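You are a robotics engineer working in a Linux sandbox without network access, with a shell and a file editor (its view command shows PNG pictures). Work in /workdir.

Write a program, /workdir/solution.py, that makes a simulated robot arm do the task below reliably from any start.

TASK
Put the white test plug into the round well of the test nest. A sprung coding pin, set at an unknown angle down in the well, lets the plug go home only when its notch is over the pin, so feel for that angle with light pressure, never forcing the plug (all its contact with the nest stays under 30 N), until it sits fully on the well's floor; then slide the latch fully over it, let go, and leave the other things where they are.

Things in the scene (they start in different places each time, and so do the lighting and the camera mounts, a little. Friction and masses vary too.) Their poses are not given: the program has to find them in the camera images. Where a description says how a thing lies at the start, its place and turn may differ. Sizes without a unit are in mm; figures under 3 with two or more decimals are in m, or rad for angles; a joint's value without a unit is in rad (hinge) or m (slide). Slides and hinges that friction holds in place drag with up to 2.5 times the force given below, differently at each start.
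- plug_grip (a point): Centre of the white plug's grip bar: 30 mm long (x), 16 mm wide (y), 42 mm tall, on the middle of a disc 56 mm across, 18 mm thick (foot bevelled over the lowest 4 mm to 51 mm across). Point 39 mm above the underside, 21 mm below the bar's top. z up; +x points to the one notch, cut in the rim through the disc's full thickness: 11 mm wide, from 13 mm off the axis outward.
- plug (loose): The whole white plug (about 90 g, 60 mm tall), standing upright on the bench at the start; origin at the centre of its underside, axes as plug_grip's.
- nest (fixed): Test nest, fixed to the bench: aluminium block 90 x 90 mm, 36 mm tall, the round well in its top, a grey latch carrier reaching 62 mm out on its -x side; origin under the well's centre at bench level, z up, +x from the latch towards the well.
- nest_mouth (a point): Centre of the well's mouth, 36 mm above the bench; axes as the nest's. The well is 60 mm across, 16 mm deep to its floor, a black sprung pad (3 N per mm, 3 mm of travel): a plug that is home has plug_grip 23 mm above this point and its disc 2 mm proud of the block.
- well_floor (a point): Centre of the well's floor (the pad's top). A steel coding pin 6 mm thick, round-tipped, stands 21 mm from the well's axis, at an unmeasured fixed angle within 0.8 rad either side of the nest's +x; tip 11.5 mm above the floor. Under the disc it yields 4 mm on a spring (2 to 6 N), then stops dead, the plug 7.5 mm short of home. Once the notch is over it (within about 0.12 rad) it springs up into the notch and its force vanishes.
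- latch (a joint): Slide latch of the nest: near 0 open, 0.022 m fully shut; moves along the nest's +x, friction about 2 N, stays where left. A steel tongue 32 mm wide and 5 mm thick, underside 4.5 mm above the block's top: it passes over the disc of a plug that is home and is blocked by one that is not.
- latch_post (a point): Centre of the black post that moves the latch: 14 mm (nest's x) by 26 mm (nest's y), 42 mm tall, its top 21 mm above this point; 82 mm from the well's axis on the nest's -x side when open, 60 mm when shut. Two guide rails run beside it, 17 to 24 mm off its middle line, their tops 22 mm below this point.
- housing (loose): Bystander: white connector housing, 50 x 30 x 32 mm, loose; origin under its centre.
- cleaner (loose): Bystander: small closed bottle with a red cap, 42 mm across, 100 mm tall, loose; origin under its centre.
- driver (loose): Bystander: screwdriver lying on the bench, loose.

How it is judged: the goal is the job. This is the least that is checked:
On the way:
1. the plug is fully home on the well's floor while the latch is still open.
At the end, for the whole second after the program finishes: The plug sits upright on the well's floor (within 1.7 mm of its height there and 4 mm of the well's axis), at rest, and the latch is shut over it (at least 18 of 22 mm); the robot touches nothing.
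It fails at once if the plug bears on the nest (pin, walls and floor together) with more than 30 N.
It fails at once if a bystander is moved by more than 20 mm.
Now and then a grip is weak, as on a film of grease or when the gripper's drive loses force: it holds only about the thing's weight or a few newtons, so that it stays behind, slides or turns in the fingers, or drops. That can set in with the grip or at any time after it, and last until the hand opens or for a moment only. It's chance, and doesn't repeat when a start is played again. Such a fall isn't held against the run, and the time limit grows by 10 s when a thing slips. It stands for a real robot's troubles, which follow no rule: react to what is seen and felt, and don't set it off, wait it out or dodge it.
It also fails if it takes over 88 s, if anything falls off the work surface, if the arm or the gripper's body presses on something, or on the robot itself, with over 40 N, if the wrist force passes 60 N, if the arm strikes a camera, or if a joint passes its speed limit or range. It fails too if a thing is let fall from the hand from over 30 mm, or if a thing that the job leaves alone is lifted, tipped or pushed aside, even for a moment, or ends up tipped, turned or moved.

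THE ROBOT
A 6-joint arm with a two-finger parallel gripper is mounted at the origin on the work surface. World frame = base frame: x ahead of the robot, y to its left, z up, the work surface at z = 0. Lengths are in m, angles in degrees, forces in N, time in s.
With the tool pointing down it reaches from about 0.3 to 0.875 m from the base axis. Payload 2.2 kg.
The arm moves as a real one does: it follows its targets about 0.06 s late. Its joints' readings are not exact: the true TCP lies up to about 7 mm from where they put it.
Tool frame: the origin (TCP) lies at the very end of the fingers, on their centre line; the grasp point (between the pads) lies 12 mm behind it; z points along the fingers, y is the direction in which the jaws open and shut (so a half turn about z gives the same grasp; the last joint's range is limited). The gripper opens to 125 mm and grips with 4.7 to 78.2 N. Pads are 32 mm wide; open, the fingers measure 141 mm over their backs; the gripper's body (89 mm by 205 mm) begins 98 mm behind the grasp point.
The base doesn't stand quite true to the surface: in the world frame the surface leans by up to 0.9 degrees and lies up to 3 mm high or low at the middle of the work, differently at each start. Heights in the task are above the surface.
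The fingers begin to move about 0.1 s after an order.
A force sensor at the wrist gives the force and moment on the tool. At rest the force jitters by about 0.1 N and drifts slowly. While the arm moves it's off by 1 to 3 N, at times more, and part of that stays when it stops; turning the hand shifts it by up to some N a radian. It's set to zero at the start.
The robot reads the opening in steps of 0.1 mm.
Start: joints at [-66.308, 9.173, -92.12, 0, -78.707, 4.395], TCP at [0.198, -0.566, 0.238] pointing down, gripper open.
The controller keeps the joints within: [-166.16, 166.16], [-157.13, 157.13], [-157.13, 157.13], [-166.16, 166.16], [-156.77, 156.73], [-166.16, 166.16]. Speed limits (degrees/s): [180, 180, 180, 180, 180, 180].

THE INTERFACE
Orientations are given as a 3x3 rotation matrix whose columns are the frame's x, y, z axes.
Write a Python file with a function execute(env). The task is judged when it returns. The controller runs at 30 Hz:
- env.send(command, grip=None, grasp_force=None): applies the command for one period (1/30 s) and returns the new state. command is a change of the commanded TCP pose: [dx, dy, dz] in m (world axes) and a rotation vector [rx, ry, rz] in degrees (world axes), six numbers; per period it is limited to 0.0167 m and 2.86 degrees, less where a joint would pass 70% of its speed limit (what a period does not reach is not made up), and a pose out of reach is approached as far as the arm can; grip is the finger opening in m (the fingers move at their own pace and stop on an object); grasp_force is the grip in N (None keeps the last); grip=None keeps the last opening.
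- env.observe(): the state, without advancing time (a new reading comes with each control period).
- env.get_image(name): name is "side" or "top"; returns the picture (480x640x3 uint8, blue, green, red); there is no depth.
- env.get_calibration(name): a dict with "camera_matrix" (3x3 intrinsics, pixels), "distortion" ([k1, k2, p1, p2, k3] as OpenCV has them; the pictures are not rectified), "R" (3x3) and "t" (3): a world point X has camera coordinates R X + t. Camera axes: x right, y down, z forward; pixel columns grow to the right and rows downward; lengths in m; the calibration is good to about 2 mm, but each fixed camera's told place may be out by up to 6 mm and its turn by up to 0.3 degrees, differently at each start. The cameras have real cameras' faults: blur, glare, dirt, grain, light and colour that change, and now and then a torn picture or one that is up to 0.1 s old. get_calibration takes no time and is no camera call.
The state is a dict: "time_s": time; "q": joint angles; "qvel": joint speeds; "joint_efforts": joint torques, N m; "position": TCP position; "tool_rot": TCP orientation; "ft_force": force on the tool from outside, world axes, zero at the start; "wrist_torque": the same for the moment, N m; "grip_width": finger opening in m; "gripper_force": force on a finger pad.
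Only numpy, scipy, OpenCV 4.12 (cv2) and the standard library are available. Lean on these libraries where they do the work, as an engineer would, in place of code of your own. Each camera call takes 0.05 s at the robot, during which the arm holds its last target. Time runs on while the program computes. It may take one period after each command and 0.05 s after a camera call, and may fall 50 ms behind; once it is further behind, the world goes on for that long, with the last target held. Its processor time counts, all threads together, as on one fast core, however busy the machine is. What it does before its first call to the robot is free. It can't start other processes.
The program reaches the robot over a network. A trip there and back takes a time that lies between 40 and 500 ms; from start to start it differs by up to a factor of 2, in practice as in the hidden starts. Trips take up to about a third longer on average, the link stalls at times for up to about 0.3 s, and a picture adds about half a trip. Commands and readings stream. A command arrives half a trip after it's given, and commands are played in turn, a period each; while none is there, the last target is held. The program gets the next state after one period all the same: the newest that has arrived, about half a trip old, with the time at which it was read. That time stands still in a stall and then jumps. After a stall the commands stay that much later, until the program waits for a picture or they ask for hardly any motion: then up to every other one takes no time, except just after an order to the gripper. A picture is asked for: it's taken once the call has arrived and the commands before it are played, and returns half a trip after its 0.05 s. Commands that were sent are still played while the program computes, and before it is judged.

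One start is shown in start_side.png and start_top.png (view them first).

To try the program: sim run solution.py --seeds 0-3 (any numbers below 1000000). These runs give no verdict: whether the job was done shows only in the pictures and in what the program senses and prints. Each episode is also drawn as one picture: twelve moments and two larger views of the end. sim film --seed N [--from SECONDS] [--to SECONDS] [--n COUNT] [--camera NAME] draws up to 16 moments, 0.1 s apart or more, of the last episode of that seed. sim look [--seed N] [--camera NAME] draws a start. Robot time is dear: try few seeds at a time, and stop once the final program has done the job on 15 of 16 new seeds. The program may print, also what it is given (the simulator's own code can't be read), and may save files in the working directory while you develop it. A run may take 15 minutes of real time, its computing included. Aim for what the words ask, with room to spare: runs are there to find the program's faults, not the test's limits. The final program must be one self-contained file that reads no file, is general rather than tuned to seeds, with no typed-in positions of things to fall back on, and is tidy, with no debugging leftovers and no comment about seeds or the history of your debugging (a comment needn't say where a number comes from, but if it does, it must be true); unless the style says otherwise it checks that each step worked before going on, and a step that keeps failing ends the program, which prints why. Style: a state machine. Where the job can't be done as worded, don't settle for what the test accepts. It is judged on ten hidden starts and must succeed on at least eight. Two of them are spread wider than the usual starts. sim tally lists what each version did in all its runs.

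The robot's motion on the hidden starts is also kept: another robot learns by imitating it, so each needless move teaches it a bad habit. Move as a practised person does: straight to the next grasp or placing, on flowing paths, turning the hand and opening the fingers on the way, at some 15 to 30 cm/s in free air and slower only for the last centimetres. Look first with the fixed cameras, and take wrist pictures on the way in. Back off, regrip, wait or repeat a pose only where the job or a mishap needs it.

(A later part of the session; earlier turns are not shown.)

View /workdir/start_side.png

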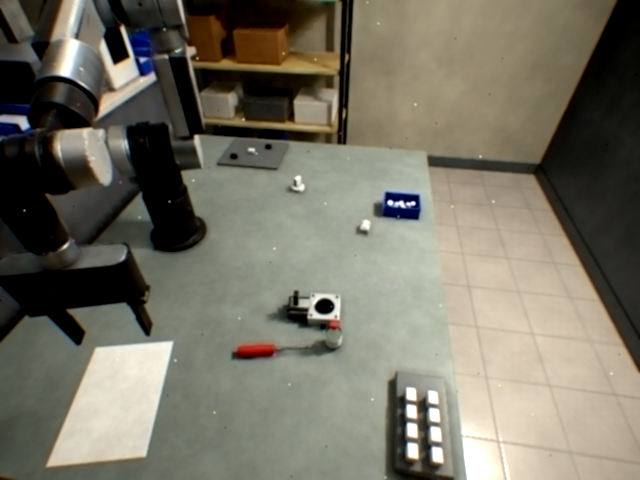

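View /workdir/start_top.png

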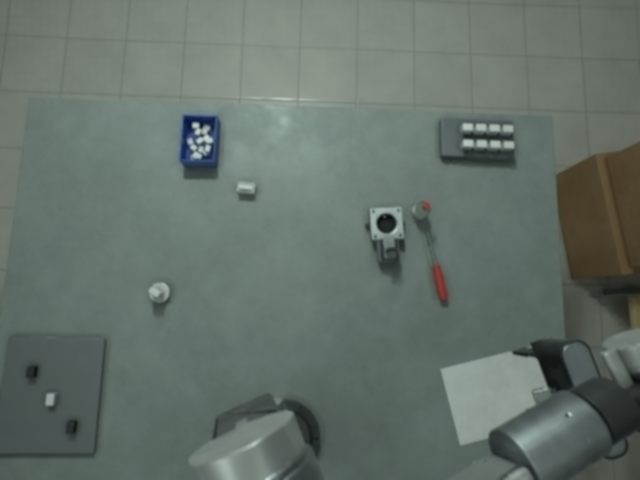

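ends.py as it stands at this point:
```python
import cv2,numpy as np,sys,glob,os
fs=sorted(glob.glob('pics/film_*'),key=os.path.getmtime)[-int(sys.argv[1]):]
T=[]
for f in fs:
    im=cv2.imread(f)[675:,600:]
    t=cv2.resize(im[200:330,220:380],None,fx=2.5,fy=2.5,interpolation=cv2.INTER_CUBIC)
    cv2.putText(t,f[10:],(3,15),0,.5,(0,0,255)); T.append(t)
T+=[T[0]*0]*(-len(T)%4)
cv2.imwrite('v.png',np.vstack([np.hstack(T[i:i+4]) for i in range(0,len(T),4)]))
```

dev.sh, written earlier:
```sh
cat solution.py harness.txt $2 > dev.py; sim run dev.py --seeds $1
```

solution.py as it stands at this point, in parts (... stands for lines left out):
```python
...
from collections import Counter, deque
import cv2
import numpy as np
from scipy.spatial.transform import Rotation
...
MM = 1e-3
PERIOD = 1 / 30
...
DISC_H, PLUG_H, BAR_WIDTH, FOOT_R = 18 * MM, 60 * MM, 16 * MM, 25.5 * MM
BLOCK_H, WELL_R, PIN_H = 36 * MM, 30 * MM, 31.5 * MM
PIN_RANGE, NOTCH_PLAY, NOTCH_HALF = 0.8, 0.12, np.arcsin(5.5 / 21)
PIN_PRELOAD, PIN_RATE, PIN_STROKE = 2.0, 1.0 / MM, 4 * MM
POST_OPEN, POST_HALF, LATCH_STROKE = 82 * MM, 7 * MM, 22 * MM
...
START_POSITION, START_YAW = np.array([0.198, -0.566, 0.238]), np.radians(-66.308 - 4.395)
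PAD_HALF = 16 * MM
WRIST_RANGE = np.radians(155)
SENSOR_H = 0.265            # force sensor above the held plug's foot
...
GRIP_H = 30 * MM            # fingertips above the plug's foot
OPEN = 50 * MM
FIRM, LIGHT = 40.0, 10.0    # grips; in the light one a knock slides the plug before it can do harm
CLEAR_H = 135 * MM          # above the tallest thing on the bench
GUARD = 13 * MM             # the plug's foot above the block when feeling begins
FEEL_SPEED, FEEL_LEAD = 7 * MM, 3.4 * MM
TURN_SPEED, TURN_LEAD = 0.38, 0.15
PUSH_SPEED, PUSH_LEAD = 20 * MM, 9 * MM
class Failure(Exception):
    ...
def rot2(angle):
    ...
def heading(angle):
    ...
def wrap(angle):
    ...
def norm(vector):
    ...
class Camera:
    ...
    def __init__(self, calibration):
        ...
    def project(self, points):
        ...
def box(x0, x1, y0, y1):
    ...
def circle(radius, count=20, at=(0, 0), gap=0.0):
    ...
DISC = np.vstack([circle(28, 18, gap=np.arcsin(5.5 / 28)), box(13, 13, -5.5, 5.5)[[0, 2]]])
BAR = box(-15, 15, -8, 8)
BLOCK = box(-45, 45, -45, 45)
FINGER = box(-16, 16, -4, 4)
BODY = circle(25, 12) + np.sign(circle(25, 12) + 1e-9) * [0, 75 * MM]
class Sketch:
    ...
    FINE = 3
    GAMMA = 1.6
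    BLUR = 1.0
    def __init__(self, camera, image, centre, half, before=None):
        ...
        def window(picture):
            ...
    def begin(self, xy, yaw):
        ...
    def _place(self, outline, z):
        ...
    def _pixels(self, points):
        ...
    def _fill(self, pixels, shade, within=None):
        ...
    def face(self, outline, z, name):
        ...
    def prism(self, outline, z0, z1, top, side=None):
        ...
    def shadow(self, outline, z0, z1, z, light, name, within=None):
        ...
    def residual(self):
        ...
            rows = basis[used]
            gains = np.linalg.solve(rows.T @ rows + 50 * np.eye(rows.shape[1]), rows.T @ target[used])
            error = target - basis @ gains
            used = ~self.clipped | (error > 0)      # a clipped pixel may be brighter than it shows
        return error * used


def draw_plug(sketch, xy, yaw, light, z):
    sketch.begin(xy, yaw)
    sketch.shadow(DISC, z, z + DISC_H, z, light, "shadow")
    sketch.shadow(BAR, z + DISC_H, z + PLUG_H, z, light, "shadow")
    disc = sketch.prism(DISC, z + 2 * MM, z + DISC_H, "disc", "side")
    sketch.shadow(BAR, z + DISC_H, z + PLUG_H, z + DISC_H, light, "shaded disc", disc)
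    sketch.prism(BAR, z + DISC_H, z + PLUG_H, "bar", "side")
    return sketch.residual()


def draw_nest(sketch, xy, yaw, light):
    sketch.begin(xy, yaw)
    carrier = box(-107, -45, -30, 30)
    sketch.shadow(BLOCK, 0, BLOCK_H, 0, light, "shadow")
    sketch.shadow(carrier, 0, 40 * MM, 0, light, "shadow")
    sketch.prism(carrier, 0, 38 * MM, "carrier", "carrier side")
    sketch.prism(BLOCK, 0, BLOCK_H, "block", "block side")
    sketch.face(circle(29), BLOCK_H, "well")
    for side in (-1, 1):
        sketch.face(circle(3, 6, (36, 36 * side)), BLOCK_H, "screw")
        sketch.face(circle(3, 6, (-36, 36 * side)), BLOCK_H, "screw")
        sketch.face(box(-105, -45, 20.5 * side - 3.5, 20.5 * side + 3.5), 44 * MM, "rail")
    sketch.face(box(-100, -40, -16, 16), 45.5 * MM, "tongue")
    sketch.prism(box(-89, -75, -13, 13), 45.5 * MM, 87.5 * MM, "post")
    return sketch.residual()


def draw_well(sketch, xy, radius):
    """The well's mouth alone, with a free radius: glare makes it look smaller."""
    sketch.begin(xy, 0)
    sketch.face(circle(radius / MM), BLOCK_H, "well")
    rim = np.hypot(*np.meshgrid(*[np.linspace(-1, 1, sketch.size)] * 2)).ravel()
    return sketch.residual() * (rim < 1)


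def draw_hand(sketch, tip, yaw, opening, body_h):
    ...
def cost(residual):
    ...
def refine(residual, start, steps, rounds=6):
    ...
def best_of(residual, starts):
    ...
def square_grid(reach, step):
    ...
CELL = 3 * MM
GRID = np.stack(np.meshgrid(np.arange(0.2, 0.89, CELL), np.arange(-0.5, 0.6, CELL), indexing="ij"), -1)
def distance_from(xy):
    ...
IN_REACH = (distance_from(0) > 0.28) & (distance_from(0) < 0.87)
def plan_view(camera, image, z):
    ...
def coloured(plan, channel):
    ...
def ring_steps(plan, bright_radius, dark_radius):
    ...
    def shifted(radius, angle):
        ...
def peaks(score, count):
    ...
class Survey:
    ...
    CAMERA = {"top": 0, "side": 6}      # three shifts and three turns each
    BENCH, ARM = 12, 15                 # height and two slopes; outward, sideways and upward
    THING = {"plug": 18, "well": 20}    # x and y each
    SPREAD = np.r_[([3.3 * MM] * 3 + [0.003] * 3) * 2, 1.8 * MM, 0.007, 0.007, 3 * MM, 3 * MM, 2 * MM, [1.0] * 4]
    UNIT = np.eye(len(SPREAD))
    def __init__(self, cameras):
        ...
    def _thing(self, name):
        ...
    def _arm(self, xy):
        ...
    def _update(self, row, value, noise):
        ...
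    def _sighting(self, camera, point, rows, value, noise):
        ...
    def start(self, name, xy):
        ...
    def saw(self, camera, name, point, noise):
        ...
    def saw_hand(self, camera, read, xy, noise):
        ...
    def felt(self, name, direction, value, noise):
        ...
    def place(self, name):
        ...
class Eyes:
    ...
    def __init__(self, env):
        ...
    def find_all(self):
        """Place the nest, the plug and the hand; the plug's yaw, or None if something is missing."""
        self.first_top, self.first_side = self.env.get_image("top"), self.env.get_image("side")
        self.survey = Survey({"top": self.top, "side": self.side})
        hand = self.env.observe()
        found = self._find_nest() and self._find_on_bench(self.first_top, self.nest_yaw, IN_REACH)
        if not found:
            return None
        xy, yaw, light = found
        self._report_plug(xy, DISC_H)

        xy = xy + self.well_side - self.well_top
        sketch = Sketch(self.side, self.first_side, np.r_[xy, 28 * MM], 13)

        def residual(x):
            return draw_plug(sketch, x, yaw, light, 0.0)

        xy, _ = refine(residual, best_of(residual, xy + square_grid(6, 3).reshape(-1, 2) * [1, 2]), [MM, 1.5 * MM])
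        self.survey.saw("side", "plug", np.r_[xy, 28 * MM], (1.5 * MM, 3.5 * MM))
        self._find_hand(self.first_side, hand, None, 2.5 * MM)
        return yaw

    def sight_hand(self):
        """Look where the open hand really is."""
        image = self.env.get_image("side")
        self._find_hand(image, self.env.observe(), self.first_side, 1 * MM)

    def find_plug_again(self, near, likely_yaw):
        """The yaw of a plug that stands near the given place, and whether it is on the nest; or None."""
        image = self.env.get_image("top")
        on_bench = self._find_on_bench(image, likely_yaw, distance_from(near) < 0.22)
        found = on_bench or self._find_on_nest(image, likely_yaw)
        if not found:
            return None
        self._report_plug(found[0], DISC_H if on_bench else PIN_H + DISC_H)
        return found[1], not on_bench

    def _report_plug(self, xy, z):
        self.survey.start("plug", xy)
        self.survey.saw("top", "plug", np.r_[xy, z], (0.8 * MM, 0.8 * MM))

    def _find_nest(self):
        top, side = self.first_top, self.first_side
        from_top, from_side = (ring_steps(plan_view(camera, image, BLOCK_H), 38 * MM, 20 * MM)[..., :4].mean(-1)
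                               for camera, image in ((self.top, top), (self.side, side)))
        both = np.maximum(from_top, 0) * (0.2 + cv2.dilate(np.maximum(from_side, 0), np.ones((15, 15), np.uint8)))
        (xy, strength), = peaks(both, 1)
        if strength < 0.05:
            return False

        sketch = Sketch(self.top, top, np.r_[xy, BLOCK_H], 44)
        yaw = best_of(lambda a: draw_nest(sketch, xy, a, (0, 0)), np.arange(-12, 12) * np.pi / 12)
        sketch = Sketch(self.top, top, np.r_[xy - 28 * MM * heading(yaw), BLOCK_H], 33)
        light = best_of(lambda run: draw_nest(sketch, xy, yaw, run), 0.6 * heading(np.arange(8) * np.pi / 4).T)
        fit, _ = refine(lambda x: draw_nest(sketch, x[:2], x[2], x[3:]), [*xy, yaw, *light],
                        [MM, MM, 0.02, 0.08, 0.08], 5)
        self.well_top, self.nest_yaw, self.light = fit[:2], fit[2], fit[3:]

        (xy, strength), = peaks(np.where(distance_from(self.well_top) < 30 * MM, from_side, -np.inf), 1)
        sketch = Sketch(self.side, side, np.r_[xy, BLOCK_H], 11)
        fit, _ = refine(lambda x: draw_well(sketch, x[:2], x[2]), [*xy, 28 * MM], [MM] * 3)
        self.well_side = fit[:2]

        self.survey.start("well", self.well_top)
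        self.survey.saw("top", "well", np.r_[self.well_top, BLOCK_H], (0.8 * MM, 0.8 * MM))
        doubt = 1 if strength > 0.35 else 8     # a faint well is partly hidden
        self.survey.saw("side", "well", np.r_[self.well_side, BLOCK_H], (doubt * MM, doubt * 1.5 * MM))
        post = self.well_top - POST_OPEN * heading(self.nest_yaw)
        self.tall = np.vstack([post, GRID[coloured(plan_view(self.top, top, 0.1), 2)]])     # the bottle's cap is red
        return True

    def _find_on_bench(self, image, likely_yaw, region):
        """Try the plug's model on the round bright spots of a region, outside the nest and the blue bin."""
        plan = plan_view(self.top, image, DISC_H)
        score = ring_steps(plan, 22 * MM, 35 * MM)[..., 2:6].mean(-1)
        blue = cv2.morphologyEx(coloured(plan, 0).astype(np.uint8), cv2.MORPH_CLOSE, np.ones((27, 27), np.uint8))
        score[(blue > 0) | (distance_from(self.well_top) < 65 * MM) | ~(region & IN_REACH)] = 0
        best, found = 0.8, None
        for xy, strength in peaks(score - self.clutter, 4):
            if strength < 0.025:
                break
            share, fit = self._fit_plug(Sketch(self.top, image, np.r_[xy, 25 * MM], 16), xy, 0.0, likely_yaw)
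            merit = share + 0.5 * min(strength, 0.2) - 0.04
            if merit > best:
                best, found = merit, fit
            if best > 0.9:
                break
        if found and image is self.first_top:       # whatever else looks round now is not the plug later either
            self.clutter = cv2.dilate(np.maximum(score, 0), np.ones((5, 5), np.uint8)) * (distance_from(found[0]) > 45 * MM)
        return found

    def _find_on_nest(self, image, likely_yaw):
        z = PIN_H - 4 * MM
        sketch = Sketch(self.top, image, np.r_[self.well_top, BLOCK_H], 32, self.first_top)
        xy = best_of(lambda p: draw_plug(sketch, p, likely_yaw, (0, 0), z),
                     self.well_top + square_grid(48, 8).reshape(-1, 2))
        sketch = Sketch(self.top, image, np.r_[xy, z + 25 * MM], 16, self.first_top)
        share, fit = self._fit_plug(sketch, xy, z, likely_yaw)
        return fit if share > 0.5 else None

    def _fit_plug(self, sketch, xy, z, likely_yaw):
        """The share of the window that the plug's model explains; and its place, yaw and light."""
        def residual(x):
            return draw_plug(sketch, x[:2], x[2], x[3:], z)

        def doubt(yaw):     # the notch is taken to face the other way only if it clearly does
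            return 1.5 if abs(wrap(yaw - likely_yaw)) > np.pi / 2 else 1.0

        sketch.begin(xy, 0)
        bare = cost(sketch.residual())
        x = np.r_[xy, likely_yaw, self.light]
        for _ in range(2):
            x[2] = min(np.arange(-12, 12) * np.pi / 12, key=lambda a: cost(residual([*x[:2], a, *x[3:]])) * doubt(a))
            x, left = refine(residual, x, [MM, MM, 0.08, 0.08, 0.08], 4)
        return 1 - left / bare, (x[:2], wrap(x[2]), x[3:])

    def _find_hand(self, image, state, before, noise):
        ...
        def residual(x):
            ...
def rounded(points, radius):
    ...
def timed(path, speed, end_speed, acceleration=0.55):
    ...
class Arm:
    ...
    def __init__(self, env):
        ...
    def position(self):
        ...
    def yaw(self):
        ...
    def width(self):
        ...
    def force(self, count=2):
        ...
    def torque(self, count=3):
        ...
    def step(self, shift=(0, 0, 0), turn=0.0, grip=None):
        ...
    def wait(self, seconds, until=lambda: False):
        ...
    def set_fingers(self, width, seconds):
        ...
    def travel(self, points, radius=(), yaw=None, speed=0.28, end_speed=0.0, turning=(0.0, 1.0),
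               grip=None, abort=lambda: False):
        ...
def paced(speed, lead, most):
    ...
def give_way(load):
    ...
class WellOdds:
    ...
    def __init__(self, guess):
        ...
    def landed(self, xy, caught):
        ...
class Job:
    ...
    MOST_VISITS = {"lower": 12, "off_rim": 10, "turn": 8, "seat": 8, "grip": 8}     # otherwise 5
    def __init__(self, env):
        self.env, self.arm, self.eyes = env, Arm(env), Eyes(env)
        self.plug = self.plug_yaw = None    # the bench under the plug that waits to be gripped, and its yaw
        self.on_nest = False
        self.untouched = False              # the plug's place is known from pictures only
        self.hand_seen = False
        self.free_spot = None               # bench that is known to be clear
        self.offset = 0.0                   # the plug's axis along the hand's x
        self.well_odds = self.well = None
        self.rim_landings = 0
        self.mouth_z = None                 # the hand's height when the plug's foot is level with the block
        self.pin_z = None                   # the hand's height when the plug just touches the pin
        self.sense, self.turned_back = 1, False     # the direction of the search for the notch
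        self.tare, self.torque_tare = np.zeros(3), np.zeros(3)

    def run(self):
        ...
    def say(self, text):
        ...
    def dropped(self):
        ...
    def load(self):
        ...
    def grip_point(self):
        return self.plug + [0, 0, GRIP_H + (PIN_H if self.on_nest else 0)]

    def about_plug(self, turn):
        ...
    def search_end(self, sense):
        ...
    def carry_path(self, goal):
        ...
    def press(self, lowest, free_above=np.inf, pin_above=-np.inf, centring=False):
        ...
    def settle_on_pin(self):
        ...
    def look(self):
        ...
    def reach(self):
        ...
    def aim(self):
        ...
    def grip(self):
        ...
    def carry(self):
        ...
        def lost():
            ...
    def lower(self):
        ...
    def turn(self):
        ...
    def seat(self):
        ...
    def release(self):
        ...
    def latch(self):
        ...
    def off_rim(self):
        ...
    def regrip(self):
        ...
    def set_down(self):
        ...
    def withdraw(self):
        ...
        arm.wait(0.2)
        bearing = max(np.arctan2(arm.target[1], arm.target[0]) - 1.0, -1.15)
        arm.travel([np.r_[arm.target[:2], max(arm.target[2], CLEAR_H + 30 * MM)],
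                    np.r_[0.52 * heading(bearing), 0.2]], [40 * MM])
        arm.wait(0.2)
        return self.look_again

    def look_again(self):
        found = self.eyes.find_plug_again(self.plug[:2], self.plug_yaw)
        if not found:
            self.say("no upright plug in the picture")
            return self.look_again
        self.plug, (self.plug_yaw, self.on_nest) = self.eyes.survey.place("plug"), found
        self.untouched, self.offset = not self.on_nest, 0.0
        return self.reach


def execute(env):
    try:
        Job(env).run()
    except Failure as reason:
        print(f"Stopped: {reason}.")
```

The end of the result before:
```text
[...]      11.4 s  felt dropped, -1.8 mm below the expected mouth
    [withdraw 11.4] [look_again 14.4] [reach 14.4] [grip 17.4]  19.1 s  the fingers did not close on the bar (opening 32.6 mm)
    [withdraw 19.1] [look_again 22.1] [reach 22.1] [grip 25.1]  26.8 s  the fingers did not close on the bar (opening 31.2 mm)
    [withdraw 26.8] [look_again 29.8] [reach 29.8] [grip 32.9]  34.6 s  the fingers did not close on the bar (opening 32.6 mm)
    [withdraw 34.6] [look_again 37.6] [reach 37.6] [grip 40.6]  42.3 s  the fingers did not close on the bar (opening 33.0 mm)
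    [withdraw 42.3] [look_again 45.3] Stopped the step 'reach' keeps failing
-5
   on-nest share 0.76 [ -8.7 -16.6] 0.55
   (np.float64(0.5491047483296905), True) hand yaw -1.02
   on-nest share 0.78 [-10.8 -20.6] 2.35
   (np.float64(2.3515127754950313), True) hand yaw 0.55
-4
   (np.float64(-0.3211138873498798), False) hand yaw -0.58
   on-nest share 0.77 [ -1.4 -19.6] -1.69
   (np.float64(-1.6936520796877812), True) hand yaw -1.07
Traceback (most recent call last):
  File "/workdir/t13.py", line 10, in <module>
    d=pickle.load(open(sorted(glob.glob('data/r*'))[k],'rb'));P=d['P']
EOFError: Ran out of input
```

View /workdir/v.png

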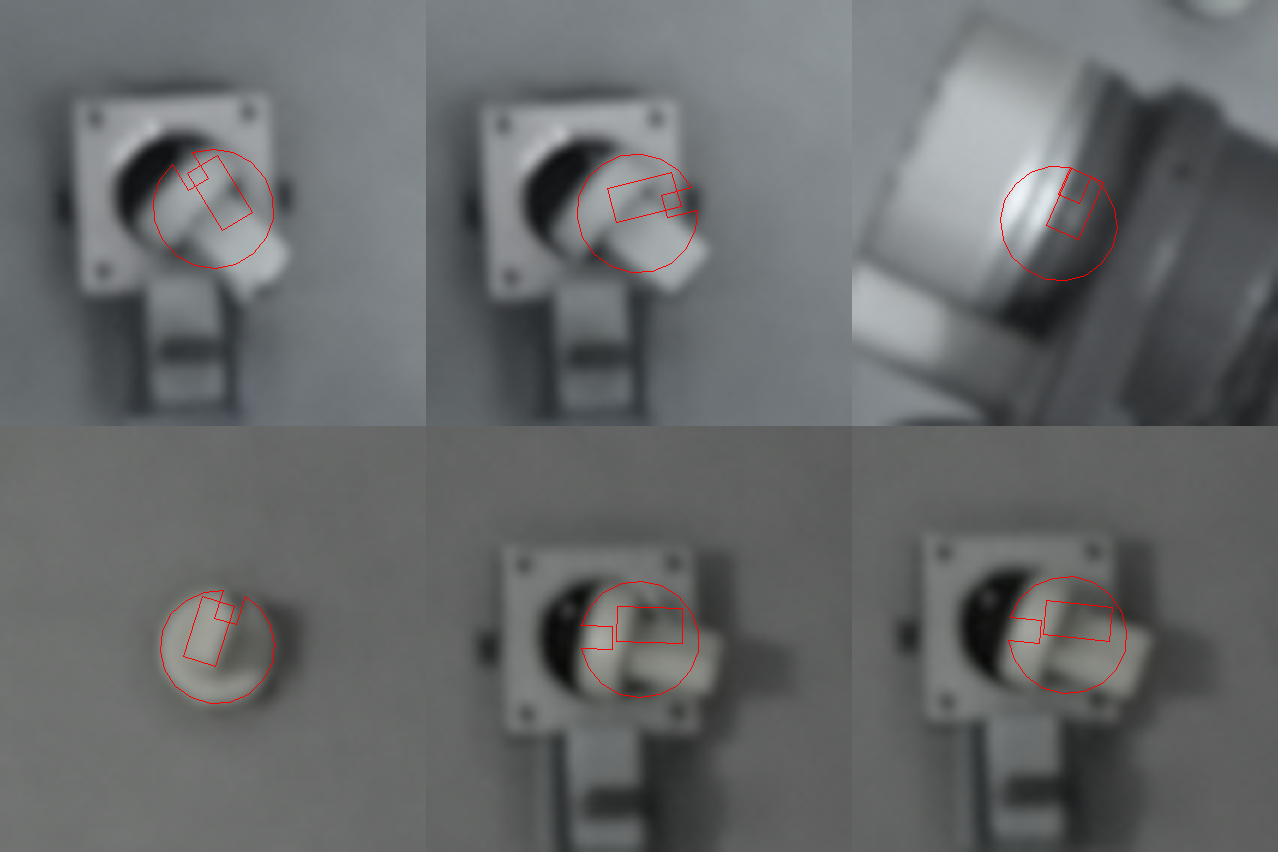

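```bash
cd /workdir; find data -name 'r*.pkl' -size -100k -delete; sed -i "s/'say','well_odds')/'say','well_odds','dropped')/" harness.txt
python - <<'E'
exec(open('ed.py').read())
cut("    def find_plug_again","    def _find_nest",'''    def find_plug_again(self, near, last_yaw):
        """The yaw of a plug that stands near the given place, and whether it is in the well; or None."""
        image = self.env.get_image("top")
        found = self._find_on_bench(image, last_yaw, distance_from(near) < 0.22)
        if found:
            self._report_plug(found[0])
            return found[1], False
        return (last_yaw, True) if self._well_is_filled(image) else None

    def _report_plug(self, xy):
        self.survey.start("plug", xy)
        self.survey.saw("top", "plug", np.r_[xy, DISC_H], (0.8 * MM, 0.8 * MM))

    def _well_is_filled(self, image):
        """True if hardly any of the well's dark floor shows: a plug on its side leaves part of it bare."""
        radius = distance_from(self.well_top)
        floor, block = radius < 24 * MM, np.abs(radius - 38 * MM) < 4 * MM
        plans = (plan_view(self.top, picture, BLOCK_H).mean(-1) for picture in (self.first_top, image))
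        before, now = (plan[floor] / np.median(plan[block]) for plan in plans)
        return np.mean(now < 0.75 * np.median(before) + 0.25) < 0.1

''')
rep("self._report_plug(xy, DISC_H)","self._report_plug(xy)")
cut("    def _find_on_nest","    def _fit_plug")
rep("def _fit_plug(self, sketch, xy, z, likely_yaw):","def _fit_plug(self, image, xy, likely_yaw):")
rep('''place, yaw and light."""
        def residual(x):
            return draw_plug(sketch, x[:2], x[2], x[3:], z)
''','''place, yaw and light."""
        sketch = Sketch(self.top, image, np.r_[xy, 25 * MM], 16)

        def residual(x):
            return draw_plug(sketch, x[:2], x[2], x[3:])
''')
rep("        sketch.begin(xy, 0)\n        bare","        bare")
rep("self._fit_plug(Sketch(self.top, image, np.r_[xy, 25 * MM], 16), xy, 0.0, likely_yaw)","self._fit_plug(image, xy, likely_yaw)")
rep("draw_plug(sketch, x, yaw, light, 0.0)","draw_plug(sketch, x, yaw, light)")
cut("def draw_plug","def draw_nest",'''def draw_plug(sketch, xy, yaw, light):
    sketch.begin(xy, yaw)
    sketch.shadow(DISC, 0, DISC_H, 0, light, "shadow")
    sketch.shadow(BAR, DISC_H, PLUG_H, 0, light, "shadow")
    disc = sketch.prism(DISC, 2 * MM, DISC_H, "disc", "side")
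    sketch.shadow(BAR, DISC_H, PLUG_H, DISC_H, light, "shaded disc", disc)
    sketch.prism(BAR, DISC_H, PLUG_H, "bar", "side")
    return sketch.residual()


''')
cut("    def look_again","def execute",'''    def look_again(self):
        eyes = self.eyes
        found = eyes.find_plug_again(self.plug[:2], self.plug_yaw)
        if not found:
            self.say("the plug stands neither on the bench nor in the well; it may lie on its side")
            return self.look_again
        self.plug_yaw, self.in_well = found
        self.plug = eyes.survey.place("well" if self.in_well else "plug")
        if self.in_well:        # resting on the pin, it leans towards the latch
            self.plug[:2] -= 6 * MM * heading(eyes.nest_yaw)
        self.untouched, self.offset = not self.in_well, 0.0
        return self.reach


''')
s=s.replace("self.on_nest","self.in_well")
save()
E
sh dev.sh 106 iH.txt; sh dev.sh 101 iE.txt; python ends.py 2
```

View /workdir/v.png

```bash
cd /workdir; sed -n '/^class Job/,$p' solution.py
```

```text
seed 106: ran (45.89 s, 0.82 s of it while the program computed)
  peaks (forces smoothed over 0.04 s; joint_speed as a share of its limit): {'wrist_N': 6.51, 'joint_speed': 0.21}
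    [look 0.0] [reach 0.0] [aim 4.5] [grip 5.9] [carry 6.9] [lower 9.4] <<inject>>
     11.5 s  felt dropped, -1.8 mm below the expected mouth
    [withdraw 11.5] [look_again 14.5] [reach 14.5] [grip 17.2]  18.9 s  the fingers did not close on the bar (opening 19.2 mm)
    [withdraw 18.9] [look_again 21.9] [reach 21.9] [grip 24.5]  26.2 s  the fingers did not close on the bar (opening 19.2 mm)
    [withdraw 26.2] [look_again 29.2] [reach 29.2] [grip 31.9]  33.6 s  the fingers did not close on the bar (opening 19.0 mm)
    [withdraw 33.6] [look_again 36.6] [reach 36.6] [grip 39.3]  41.0 s  the fingers did not close on the bar (opening 19.0 mm)
    [withdraw 41.0] [look_again 44.0] Stopped the step 'reach' keeps failing
seed 101: ran (16.91 s, 1.04 s of it while the program computed)
  peaks (forces smoothed over 0.04 s; joint_speed as a share of its limit): {'wrist_N': 6.57, 'joint_speed': 0.2}
    [look 0.0] [reach 0.0] [aim 5.1] [grip 6.4] [carry 7.3] <<inject>>
    [lower 10.1]  10.2 s  felt dropped, -15.2 mm below the expected mouth
    [withdraw 10.2] [look_again 13.5]  13.5 s  the plug stands neither on the bench nor in the well; it may lie on its side
    [look_again 13.5]  13.5 s  the plug stands neither on the bench nor in the well; it may lie on its side
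    [look_again 13.5]  13.5 s  the plug stands neither on the bench nor in the well; it may lie on its side
    [look_again 13.5]  13.5 s  the plug stands neither on the bench nor in the well; it may lie on its side
    [look_again 13.5]  13.5 s  the plug stands neither on the bench nor in the well; it may lie on its side
    Stopped the step 'look_again' keeps failing
```

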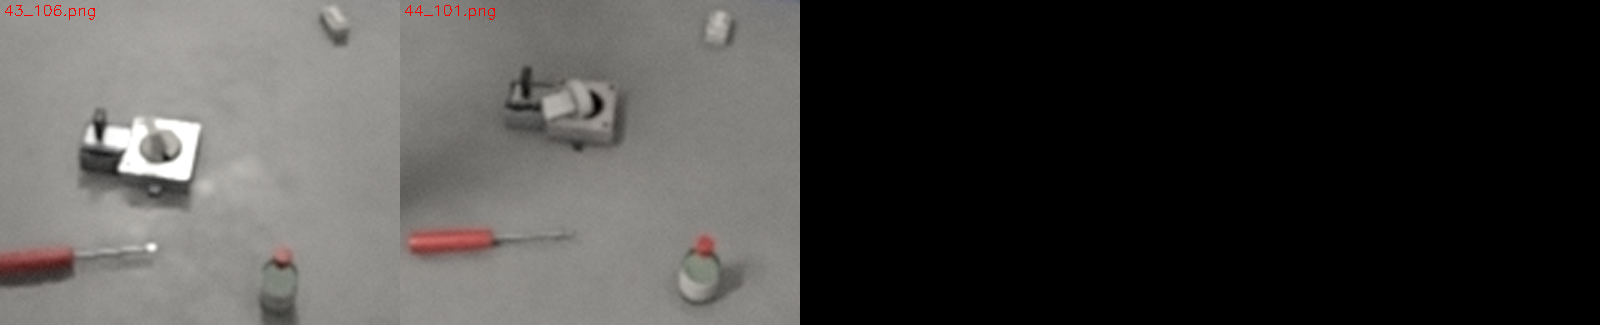

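```text
class Job:
    """The state machine: each state is a method that returns the next state."""
    MOST_VISITS = {"lower": 12, "off_rim": 10, "turn": 8, "seat": 8, "grip": 8}     # otherwise 5

    def __init__(self, env):
        self.env, self.arm, self.eyes = env, Arm(env), Eyes(env)
        self.plug = self.plug_yaw = None    # the bench under the plug that waits to be gripped, and its yaw
        self.in_well = False
        self.untouched = False              # the plug's place is known from pictures only
        self.hand_seen = False
        self.free_spot = None               # bench that is known to be clear
        self.offset = 0.0                   # the plug's axis along the hand's x
        self.well_odds = self.well = None
        self.rim_landings = 0
        self.mouth_z = None                 # the hand's height when the plug's foot is level with the block
        self.pin_z = None                   # the hand's height when the plug just touches the pin
        self.sense, self.turned_back = 1, False     # the direction of the search for the notch
        self.tare, self.torque_tare = np.zeros(3), np.zeros(3)

    def run(self):
        visits, state = Counter(), self.look
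        while state:
            name = state.__name__
            visits[name] += 1
            if visits[name] > self.MOST_VISITS.get(name, 5):
                raise Failure(f"the step '{name}' keeps failing")
            self.say(name)
            state = state()
        self.say("done: the plug is home and the latch is shut")

    def say(self, text):
        print(f"{self.arm.state['time_s']:5.1f} s  {text}")

    def dropped(self):
        return self.arm.width < 12 * MM

    def load(self):
        return self.arm.force() - self.tare

    def grip_point(self):
        return self.plug + [0, 0, GRIP_H + (PIN_H if self.in_well else 0)]

    def about_plug(self, turn):
        """The hand's shift that keeps the plug's axis still during a turn."""
        yaw = self.arm.target_yaw
        return self.offset * (heading(yaw) - heading(yaw + turn))

    def search_end(self, sense):
        """The hand's yaw that has the notch clear of one end of the pin's range."""
        return self.eyes.nest_yaw + sense * (PIN_RANGE + NOTCH_HALF)

    def carry_path(self, goal):
        """Points from the hand's place up, across and down to the goal, as low as the things on the way allow."""
        start = self.arm.target
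        line = np.linspace(start[:2], goal[:2], 60)
        nearest = np.linalg.norm(line[:, None] - self.eyes.tall, axis=-1).min()
        z = GRIP_H + (BLOCK_H + 40 * MM if nearest > 62 * MM else CLEAR_H - 10 * MM)
        return [np.r_[start[:2], z], np.r_[goal[:2], z], goal]

    def press(self, lowest, free_above=np.inf, pin_above=-np.inf, centring=False):
        """Go down gently until something resists from below, and tell what it is by how far it yields.

        Returns 'pin', 'floor', 'hard', 'nothing' or 'dropped'. Above `free_above` the force is zeroed;
        below `pin_above` a soft load is pressed on; `centring` steps clear of the well's wall.
        """
        arm, first_tare, wall_time = self.arm, self.tare, 0.0
        rose_at = dict.fromkeys((1.4, 2.6, 4.0))        # the heights where the load last rose through these
        while not self.dropped():
            z = arm.position[2]
            if z > free_above:
                self.tare, self.torque_tare = first_tare + np.clip(arm.force(6) - first_tare, -1.5, 1.5), arm.torque(6)
            elif norm(self.load()) < 0.8:
                self.tare = self.tare + 0.05 * self.load()
            load = self.load()
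            up, side = load[2], norm(load[:2])
            wall = centring and z < free_above and side > max(1.3, 0.55 * up) and wall_time < 2.0

            for level, height in rose_at.items():
                if wall or up < level - 0.4:
                    rose_at[level] = None
                elif height is None and up > level:
                    rose_at[level] = z
            give = {level: 0.0 if height is None else height - z for level, height in rose_at.items()}
            if up < 5.2 and give[2.6] > 1.2 * MM and z > pin_above:
                return "pin"
            if up > 6.8 and not wall:
                if give[4.0] > 1.5 * MM or (give[1.4] > 2.5 * MM and z > pin_above):
                    return "pin"
                return "floor" if give[4.0] > 0.4 * MM else "hard"
            if z < lowest:
                return "nothing"

            if wall:
                wall_time += PERIOD
                arm.step(np.r_[load[:2] / side * 5 * MM * PERIOD, 0])
            else:
                speed = FEEL_SPEED if up < 1.5 and side < 4.0 else 0.35 * FEEL_SPEED
                arm.step(np.r_[give_way(load), -paced(speed, z - arm.target[2], FEEL_LEAD)])
        return "dropped"

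    def settle_on_pin(self):
        """Note the pin's height from its load, and ease off if its spring is nearly used up."""
        arm = self.arm
        squeezed = np.clip((self.load()[2] - PIN_PRELOAD) / PIN_RATE, 0, PIN_STROKE)
        self.pin_z = arm.position[2] + squeezed
        if squeezed > 3 * MM:
            arm.travel([np.r_[arm.target[:2], self.pin_z - 3 * MM]], speed=0.02)
            arm.wait(0.4)
        return self.turn

    # -- the main chain

    def look(self):
        self.plug_yaw = self.eyes.find_all()
        if self.plug_yaw is None:
            self.say("the nest or the plug is not in the pictures")
            return self.look
        self.plug, self.untouched = self.eyes.survey.place("plug"), True
        return self.reach

    def reach(self):
        """Swing over everything and come down with the fingers either side of the bar, or at first just above it."""
        arm = self.arm
        bearing = np.arctan2(self.plug[1], self.plug[0])
        yaw = bearing + np.clip(wrap(self.plug_yaw - bearing), -WRIST_RANGE, WRIST_RANGE)
        goal = self.grip_point() if self.hand_seen else self.plug + [0, 0, PLUG_H + 30 * MM]
        points = [np.r_[goal[:2], CLEAR_H], goal]
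        radius, middle = [55 * MM], (arm.target + points[0]) / 2
        if norm(middle[:2]) < 0.42 and norm(arm.target - goal) > 0.4:       # bow out round the base
            points.insert(0, np.r_[middle[:2] * 0.45 / norm(middle[:2]), middle[2]])
            radius.insert(0, 0.4)
        arm.travel(points, radius, yaw, turning=(0.0, 0.8), grip=OPEN)
        return self.grip if self.hand_seen else self.aim

    def aim(self):
        """See where the hand really is, and centre it on the bar on the way down."""
        self.arm.wait(0.13)
        self.eyes.sight_hand()
        self.plug = self.free_spot = self.eyes.survey.place("plug")
        self.hand_seen = True
        self.arm.travel([self.plug + [0, 0, PLUG_H], self.grip_point()], [20 * MM], speed=0.15)
        return self.grip

    def grip(self):
        """Close gently: the finger that meets the bar first shows how far the pictures are out."""
        arm, opening, rest, touches = self.arm, OPEN, None, []
        arm.squeeze = LIGHT
        for _ in range(50):
            opening = max(0.0, opening - (3.5 if opening > 36 * MM else 1.4) * MM)
            fresh, pad = arm.step(grip=opening), arm.state["gripper_force"]
            if (pad > 0.6 * LIGHT and arm.width < BAR_WIDTH + 2.5 * MM) or self.dropped():
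                break
            if pad < 0.03 and not touches:
                rest = arm.torque(5)
            elif fresh and rest is not None:
                touches.append((arm.width, (arm.torque(1) - rest)[:2] @ heading(arm.yaw)))
        arm.step(grip=0.0)
        if abs(arm.width - BAR_WIDTH) > 2.5 * MM:
            self.say(f"the fingers did not close on the bar (opening {arm.width / MM:.1f} mm)")
            return self.withdraw
        if self.untouched:
            aside, left = 0.0, heading(arm.yaw + np.pi / 2)
            if touches:
                side = np.clip(np.median([moment for _, moment in touches[:8]]) / 0.04, -1, 1)
                aside = side * np.clip((touches[0][0] - BAR_WIDTH) / 2 - 0.3 * MM, 0, 15 * MM)
            self.eyes.survey.felt("plug", left, arm.position[:2] @ left + aside, 1 * MM)
            self.offset = (self.eyes.survey.place("plug") - arm.position)[:2] @ heading(arm.yaw)
            self.untouched = False
        if arm.state["gripper_force"] < 0.5 * LIGHT:
            self.say("the grip is weak")
            return self.regrip
        return self.set_down if self.in_well else self.carry

    def carry(self):
        """Take the plug to just above the well, turning it to the nearer end of the pin's range."""
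        arm, start = self.arm, self.arm.target
        first_yaw, lost_at = arm.target_yaw, []
        self.sense, self.turned_back = (1 if first_yaw < self.eyes.nest_yaw else -1), False
        well, yaw = self.eyes.survey.place("well"), self.search_end(-self.sense)
        self.mouth_z, self.rim_landings = well[2] + BLOCK_H + GRIP_H, 0
        goal = np.r_[well[:2] - self.offset * heading(yaw), self.mouth_z + GUARD]
        self.well_odds = WellOdds(goal[:2])

        def lost():
            if self.dropped():
                lost_at.append(arm.position)
            return bool(lost_at)

        arm.travel(self.carry_path(goal), [35 * MM, 35 * MM], yaw, speed=0.22, end_speed=FEEL_SPEED,
                   turning=(0.2, 0.85), abort=lost)
        if not lost():
            self.tare = arm.force(20)
            return self.lower
        if norm(lost_at[0][:2] - start[:2]) > 12 * MM:
            self.say("the plug fell")
            return self.withdraw
        self.say("the plug stayed behind")
        above = np.r_[start[:2], max(arm.target[2], start[2] + 60 * MM)]
        arm.set_fingers(OPEN, 0.15)
        arm.travel([above, start], [20 * MM], first_yaw, speed=0.15, turning=(0.0, 0.6))
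        return self.grip

    def lower(self):
        """Feel down into the well until the plug rests lightly on the pin."""
        arm = self.arm
        arm.squeeze = FIRM
        free_above = np.inf if self.rim_landings else self.mouth_z + GUARD - 2 * MM
        kind = self.press(self.mouth_z - 36 * MM, free_above, centring=True)
        depth = self.mouth_z - arm.position[2]
        self.say(f"felt {kind}, {depth / MM:.1f} mm below the expected mouth")
        if kind == "dropped":
            return self.withdraw
        if kind == "pin" or (kind == "floor" and 3 * MM < depth < 13 * MM):
            return self.settle_on_pin()
        if kind == "nothing" or abs(depth) > GUARD - 2 * MM or self.rim_landings >= 6:
            return self.regrip
        return self.off_rim

    def turn(self):
        """Turn the plug on the pin until the notch is over it.

        The pin's force falls by about half at the notch's edge and vanishes when the pin springs free.
        """
        arm, recent = self.arm, deque(maxlen=24)
        twist, edge, centre = arm.torque(6)[2], None, None
        for tick in range(600):
            if self.dropped():
                return self.withdraw
            load = self.load()
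            level = np.median(recent) if recent else load[2]
            fall, past = level - load[2], 0.0 if edge is None else self.sense * (arm.yaw - edge)
            if abs(arm.torque()[2] - twist) > 0.3:      # the pin is already against the notch's far side
                centre = arm.yaw - self.sense * NOTCH_PLAY
            elif edge is None:
                edge = arm.yaw if fall > max(1.1, 0.28 * level) else None
            elif fall < 0.6:
                edge = None
            elif past > 0.06 and load[2] < 0.2 * level:
                centre = arm.yaw + self.sense * 0.9 * NOTCH_PLAY
            elif past > NOTCH_HALF - 0.8 * NOTCH_PLAY:
                centre = edge + self.sense * NOTCH_HALF
            if centre is not None:
                self.say(f"the notch is at {centre - self.eyes.nest_yaw:.2f} rad")
                turn = (centre - arm.target_yaw) / 4
                for _ in range(4):
                    arm.step(np.r_[self.about_plug(turn), 0], turn)
                return self.seat

            end = self.search_end(self.sense)
            if edge is None and self.sense * (arm.yaw - end) > -0.02:
                if self.turned_back:
                    break
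                self.sense, self.turned_back = -self.sense, True
            stop = end if edge is None else edge + self.sense * NOTCH_HALF
            pace = paced(TURN_SPEED * min(1.0, (tick + 1) / 5), self.sense * (arm.target_yaw - arm.yaw), TURN_LEAD)
            turn = self.sense * np.clip(self.sense * (stop - arm.target_yaw), 0, pace)
            ease = np.clip(load[2] - 6.5, 0, 12) * 0.3 * MM * PERIOD
            if arm.step(np.r_[give_way(load) + self.about_plug(turn), ease], turn) and edge is None:
                recent.append(load[2])
        self.say("no notch found over the pin's range")
        return self.regrip

    def seat(self):
        """Go down past the pin until the floor's pad answers at the right depth."""
        arm = self.arm
        self.tare = self.tare + np.clip(arm.force(4) - self.tare, [-3, -3, -1.5], [3, 3, 0.7])
        kind = self.press(self.pin_z - 34 * MM, pin_above=self.pin_z - 8 * MM)
        depth = self.pin_z - arm.position[2]
        self.say(f"felt {kind}, {depth / MM:.1f} mm below the pin's tip")
        if kind == "dropped":
            return self.withdraw
        if depth < 8 * MM:
            return self.settle_on_pin()
        return self.release if kind == "floor" and depth > 10 * MM else self.regrip

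    def release(self):
        """Let go and take the hand over the latch's post to just behind it, shutting the fingers on the way."""
        arm, yaw = self.arm, self.eyes.nest_yaw
        self.well = arm.position[:2] + self.offset * heading(arm.yaw)
        for opening in np.linspace(arm.width, 36 * MM, 7)[1:]:
            arm.step((0, 0, 0.4 * MM), grip=opening)
        if not arm.wait(1.5, lambda: arm.width > 20 * MM):
            return self.release
        behind = self.well - (POST_OPEN + POST_HALF + PAD_HALF + 12 * MM) * heading(yaw)
        arm.travel([np.r_[arm.target[:2], 112 * MM], np.r_[behind, 112 * MM], np.r_[behind, 66 * MM]],
                   [25 * MM, 18 * MM], yaw, speed=0.2, turning=(0.35, 0.85), grip=2 * MM)
        return self.latch

    def latch(self):
        """Push the post until it meets its stop, check that it went all the way, and leave."""
        arm, forward = self.arm, heading(self.eyes.nest_yaw)
        shut = self.well @ forward - (POST_OPEN - LATCH_STROKE + POST_HALF + PAD_HALF)
        free_until = arm.target[:2] @ forward + 2 * MM
        touch = None
        self.tare = arm.force(10)
        for _ in range(300):
            at, aim = arm.position[:2] @ forward, arm.target[:2] @ forward
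            push = -self.load()[:2] @ forward
            if (at < free_until or arm.position[2] > arm.target[2] + 4 * MM) and push < 4.0:
                self.tare, push = arm.force(5), 0.0
            touch = None if push < 1.0 else at if touch is None else touch
            if push > 8.5 or at > shut + 14 * MM:
                break
            speed = PUSH_SPEED if aim < shut - 4 * MM else PUSH_SPEED / 2
            arm.step(np.r_[forward * paced(speed, aim - at, PUSH_LEAD), 0])
        slid = 0.0 if touch is None else at - touch
        self.say(f"the latch slid {slid / MM:.1f} mm and stopped {(at - shut) / MM:.1f} mm past its expected end")
        back = arm.target[:2] - 16 * MM * forward
        if push > 8.5 and (slid > 17 * MM or at > shut - 6 * MM):
            arm.travel([np.r_[back, arm.target[2]], np.r_[back, CLEAR_H]], [10 * MM], speed=0.2)
            return None
        arm.travel([np.r_[back, arm.target[2]]], speed=0.05)
        arm.wait(0.5)
        return self.latch

    # -- mishaps

    def off_rim(self):
        """The plug has landed on the rim: the moment shows on which side, so shift it the other way."""
        arm = self.arm
        arm.wait(0.15)
        load, moment = arm.force(4) - self.tare, arm.torque(4) - self.torque_tare
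        caught = np.array([-moment[1], moment[0]]) - SENSOR_H * load[:2]
        aim = self.well_odds.landed(arm.position[:2], caught)
        self.rim_landings += 1
        z = arm.position[2] + 2 * MM
        self.say(f"shifting the plug by {np.round((aim - arm.target[:2]) / MM, 1)} mm")
        arm.travel([np.r_[arm.target[:2], z], np.r_[aim, z]], [2 * MM], speed=0.03)
        arm.wait(0.6, lambda: self.load()[2] < 1.5)
        return self.lower

    def regrip(self):
        """Open the hand on the plug, which stands on something, and take a fresh hold."""
        arm = self.arm
        self.in_well = norm(arm.target[:2] - self.eyes.well_top) < 60 * MM
        self.plug = np.r_[arm.target[:2], self.eyes.survey.place("well" if self.in_well else "plug")[2]]
        arm.set_fingers(OPEN, 0.2)
        arm.wait(1.0, lambda: arm.width > 30 * MM)
        arm.travel([self.grip_point()], speed=0.05)
        return self.grip

    def set_down(self):
        """Stand a plug that may be askew in the hand on the bench, so that it can be gripped squarely."""
        arm, goal = self.arm, self.free_spot + [0, 0, GRIP_H + 18 * MM]
        arm.squeeze = FIRM
        if arm.travel(self.carry_path(goal), [25 * MM, 25 * MM], speed=0.2, end_speed=FEEL_SPEED, abort=self.dropped):
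            self.tare = arm.force(20)
            if self.press(DISC_H - 8 * MM, goal[2] - 2 * MM) != "dropped":
                return self.regrip
        return self.withdraw

    def withdraw(self):
        """Open the hand and swing it out of the top camera's view."""
        arm = self.arm
        self.plug, self.plug_yaw = arm.position, arm.yaw
        arm.set_fingers(OPEN, 0.2)
        arm.wait(0.2)
        bearing = max(np.arctan2(arm.target[1], arm.target[0]) - 1.0, -1.15)
        arm.travel([np.r_[arm.target[:2], max(arm.target[2], CLEAR_H + 30 * MM)],
                    np.r_[0.52 * heading(bearing), 0.2]], [40 * MM])
        arm.wait(0.2)
        return self.look_again

    def look_again(self):
        eyes = self.eyes
        found = eyes.find_plug_again(self.plug[:2], self.plug_yaw)
        if not found:
            self.say("the plug stands neither on the bench nor in the well; it may lie on its side")
            return self.look_again
        self.plug_yaw, self.in_well = found
        self.plug = eyes.survey.place("well" if self.in_well else "plug")
        if self.in_well:        # resting on the pin, it leans towards the latch
            self.plug[:2] -= 6 * MM * heading(eyes.nest_yaw)
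        self.untouched, self.offset = not self.in_well, 0.0
        return self.reach


def execute(env):
    try:
        Job(env).run()
    except Failure as reason:
        print(f"Stopped: {reason}.")
```

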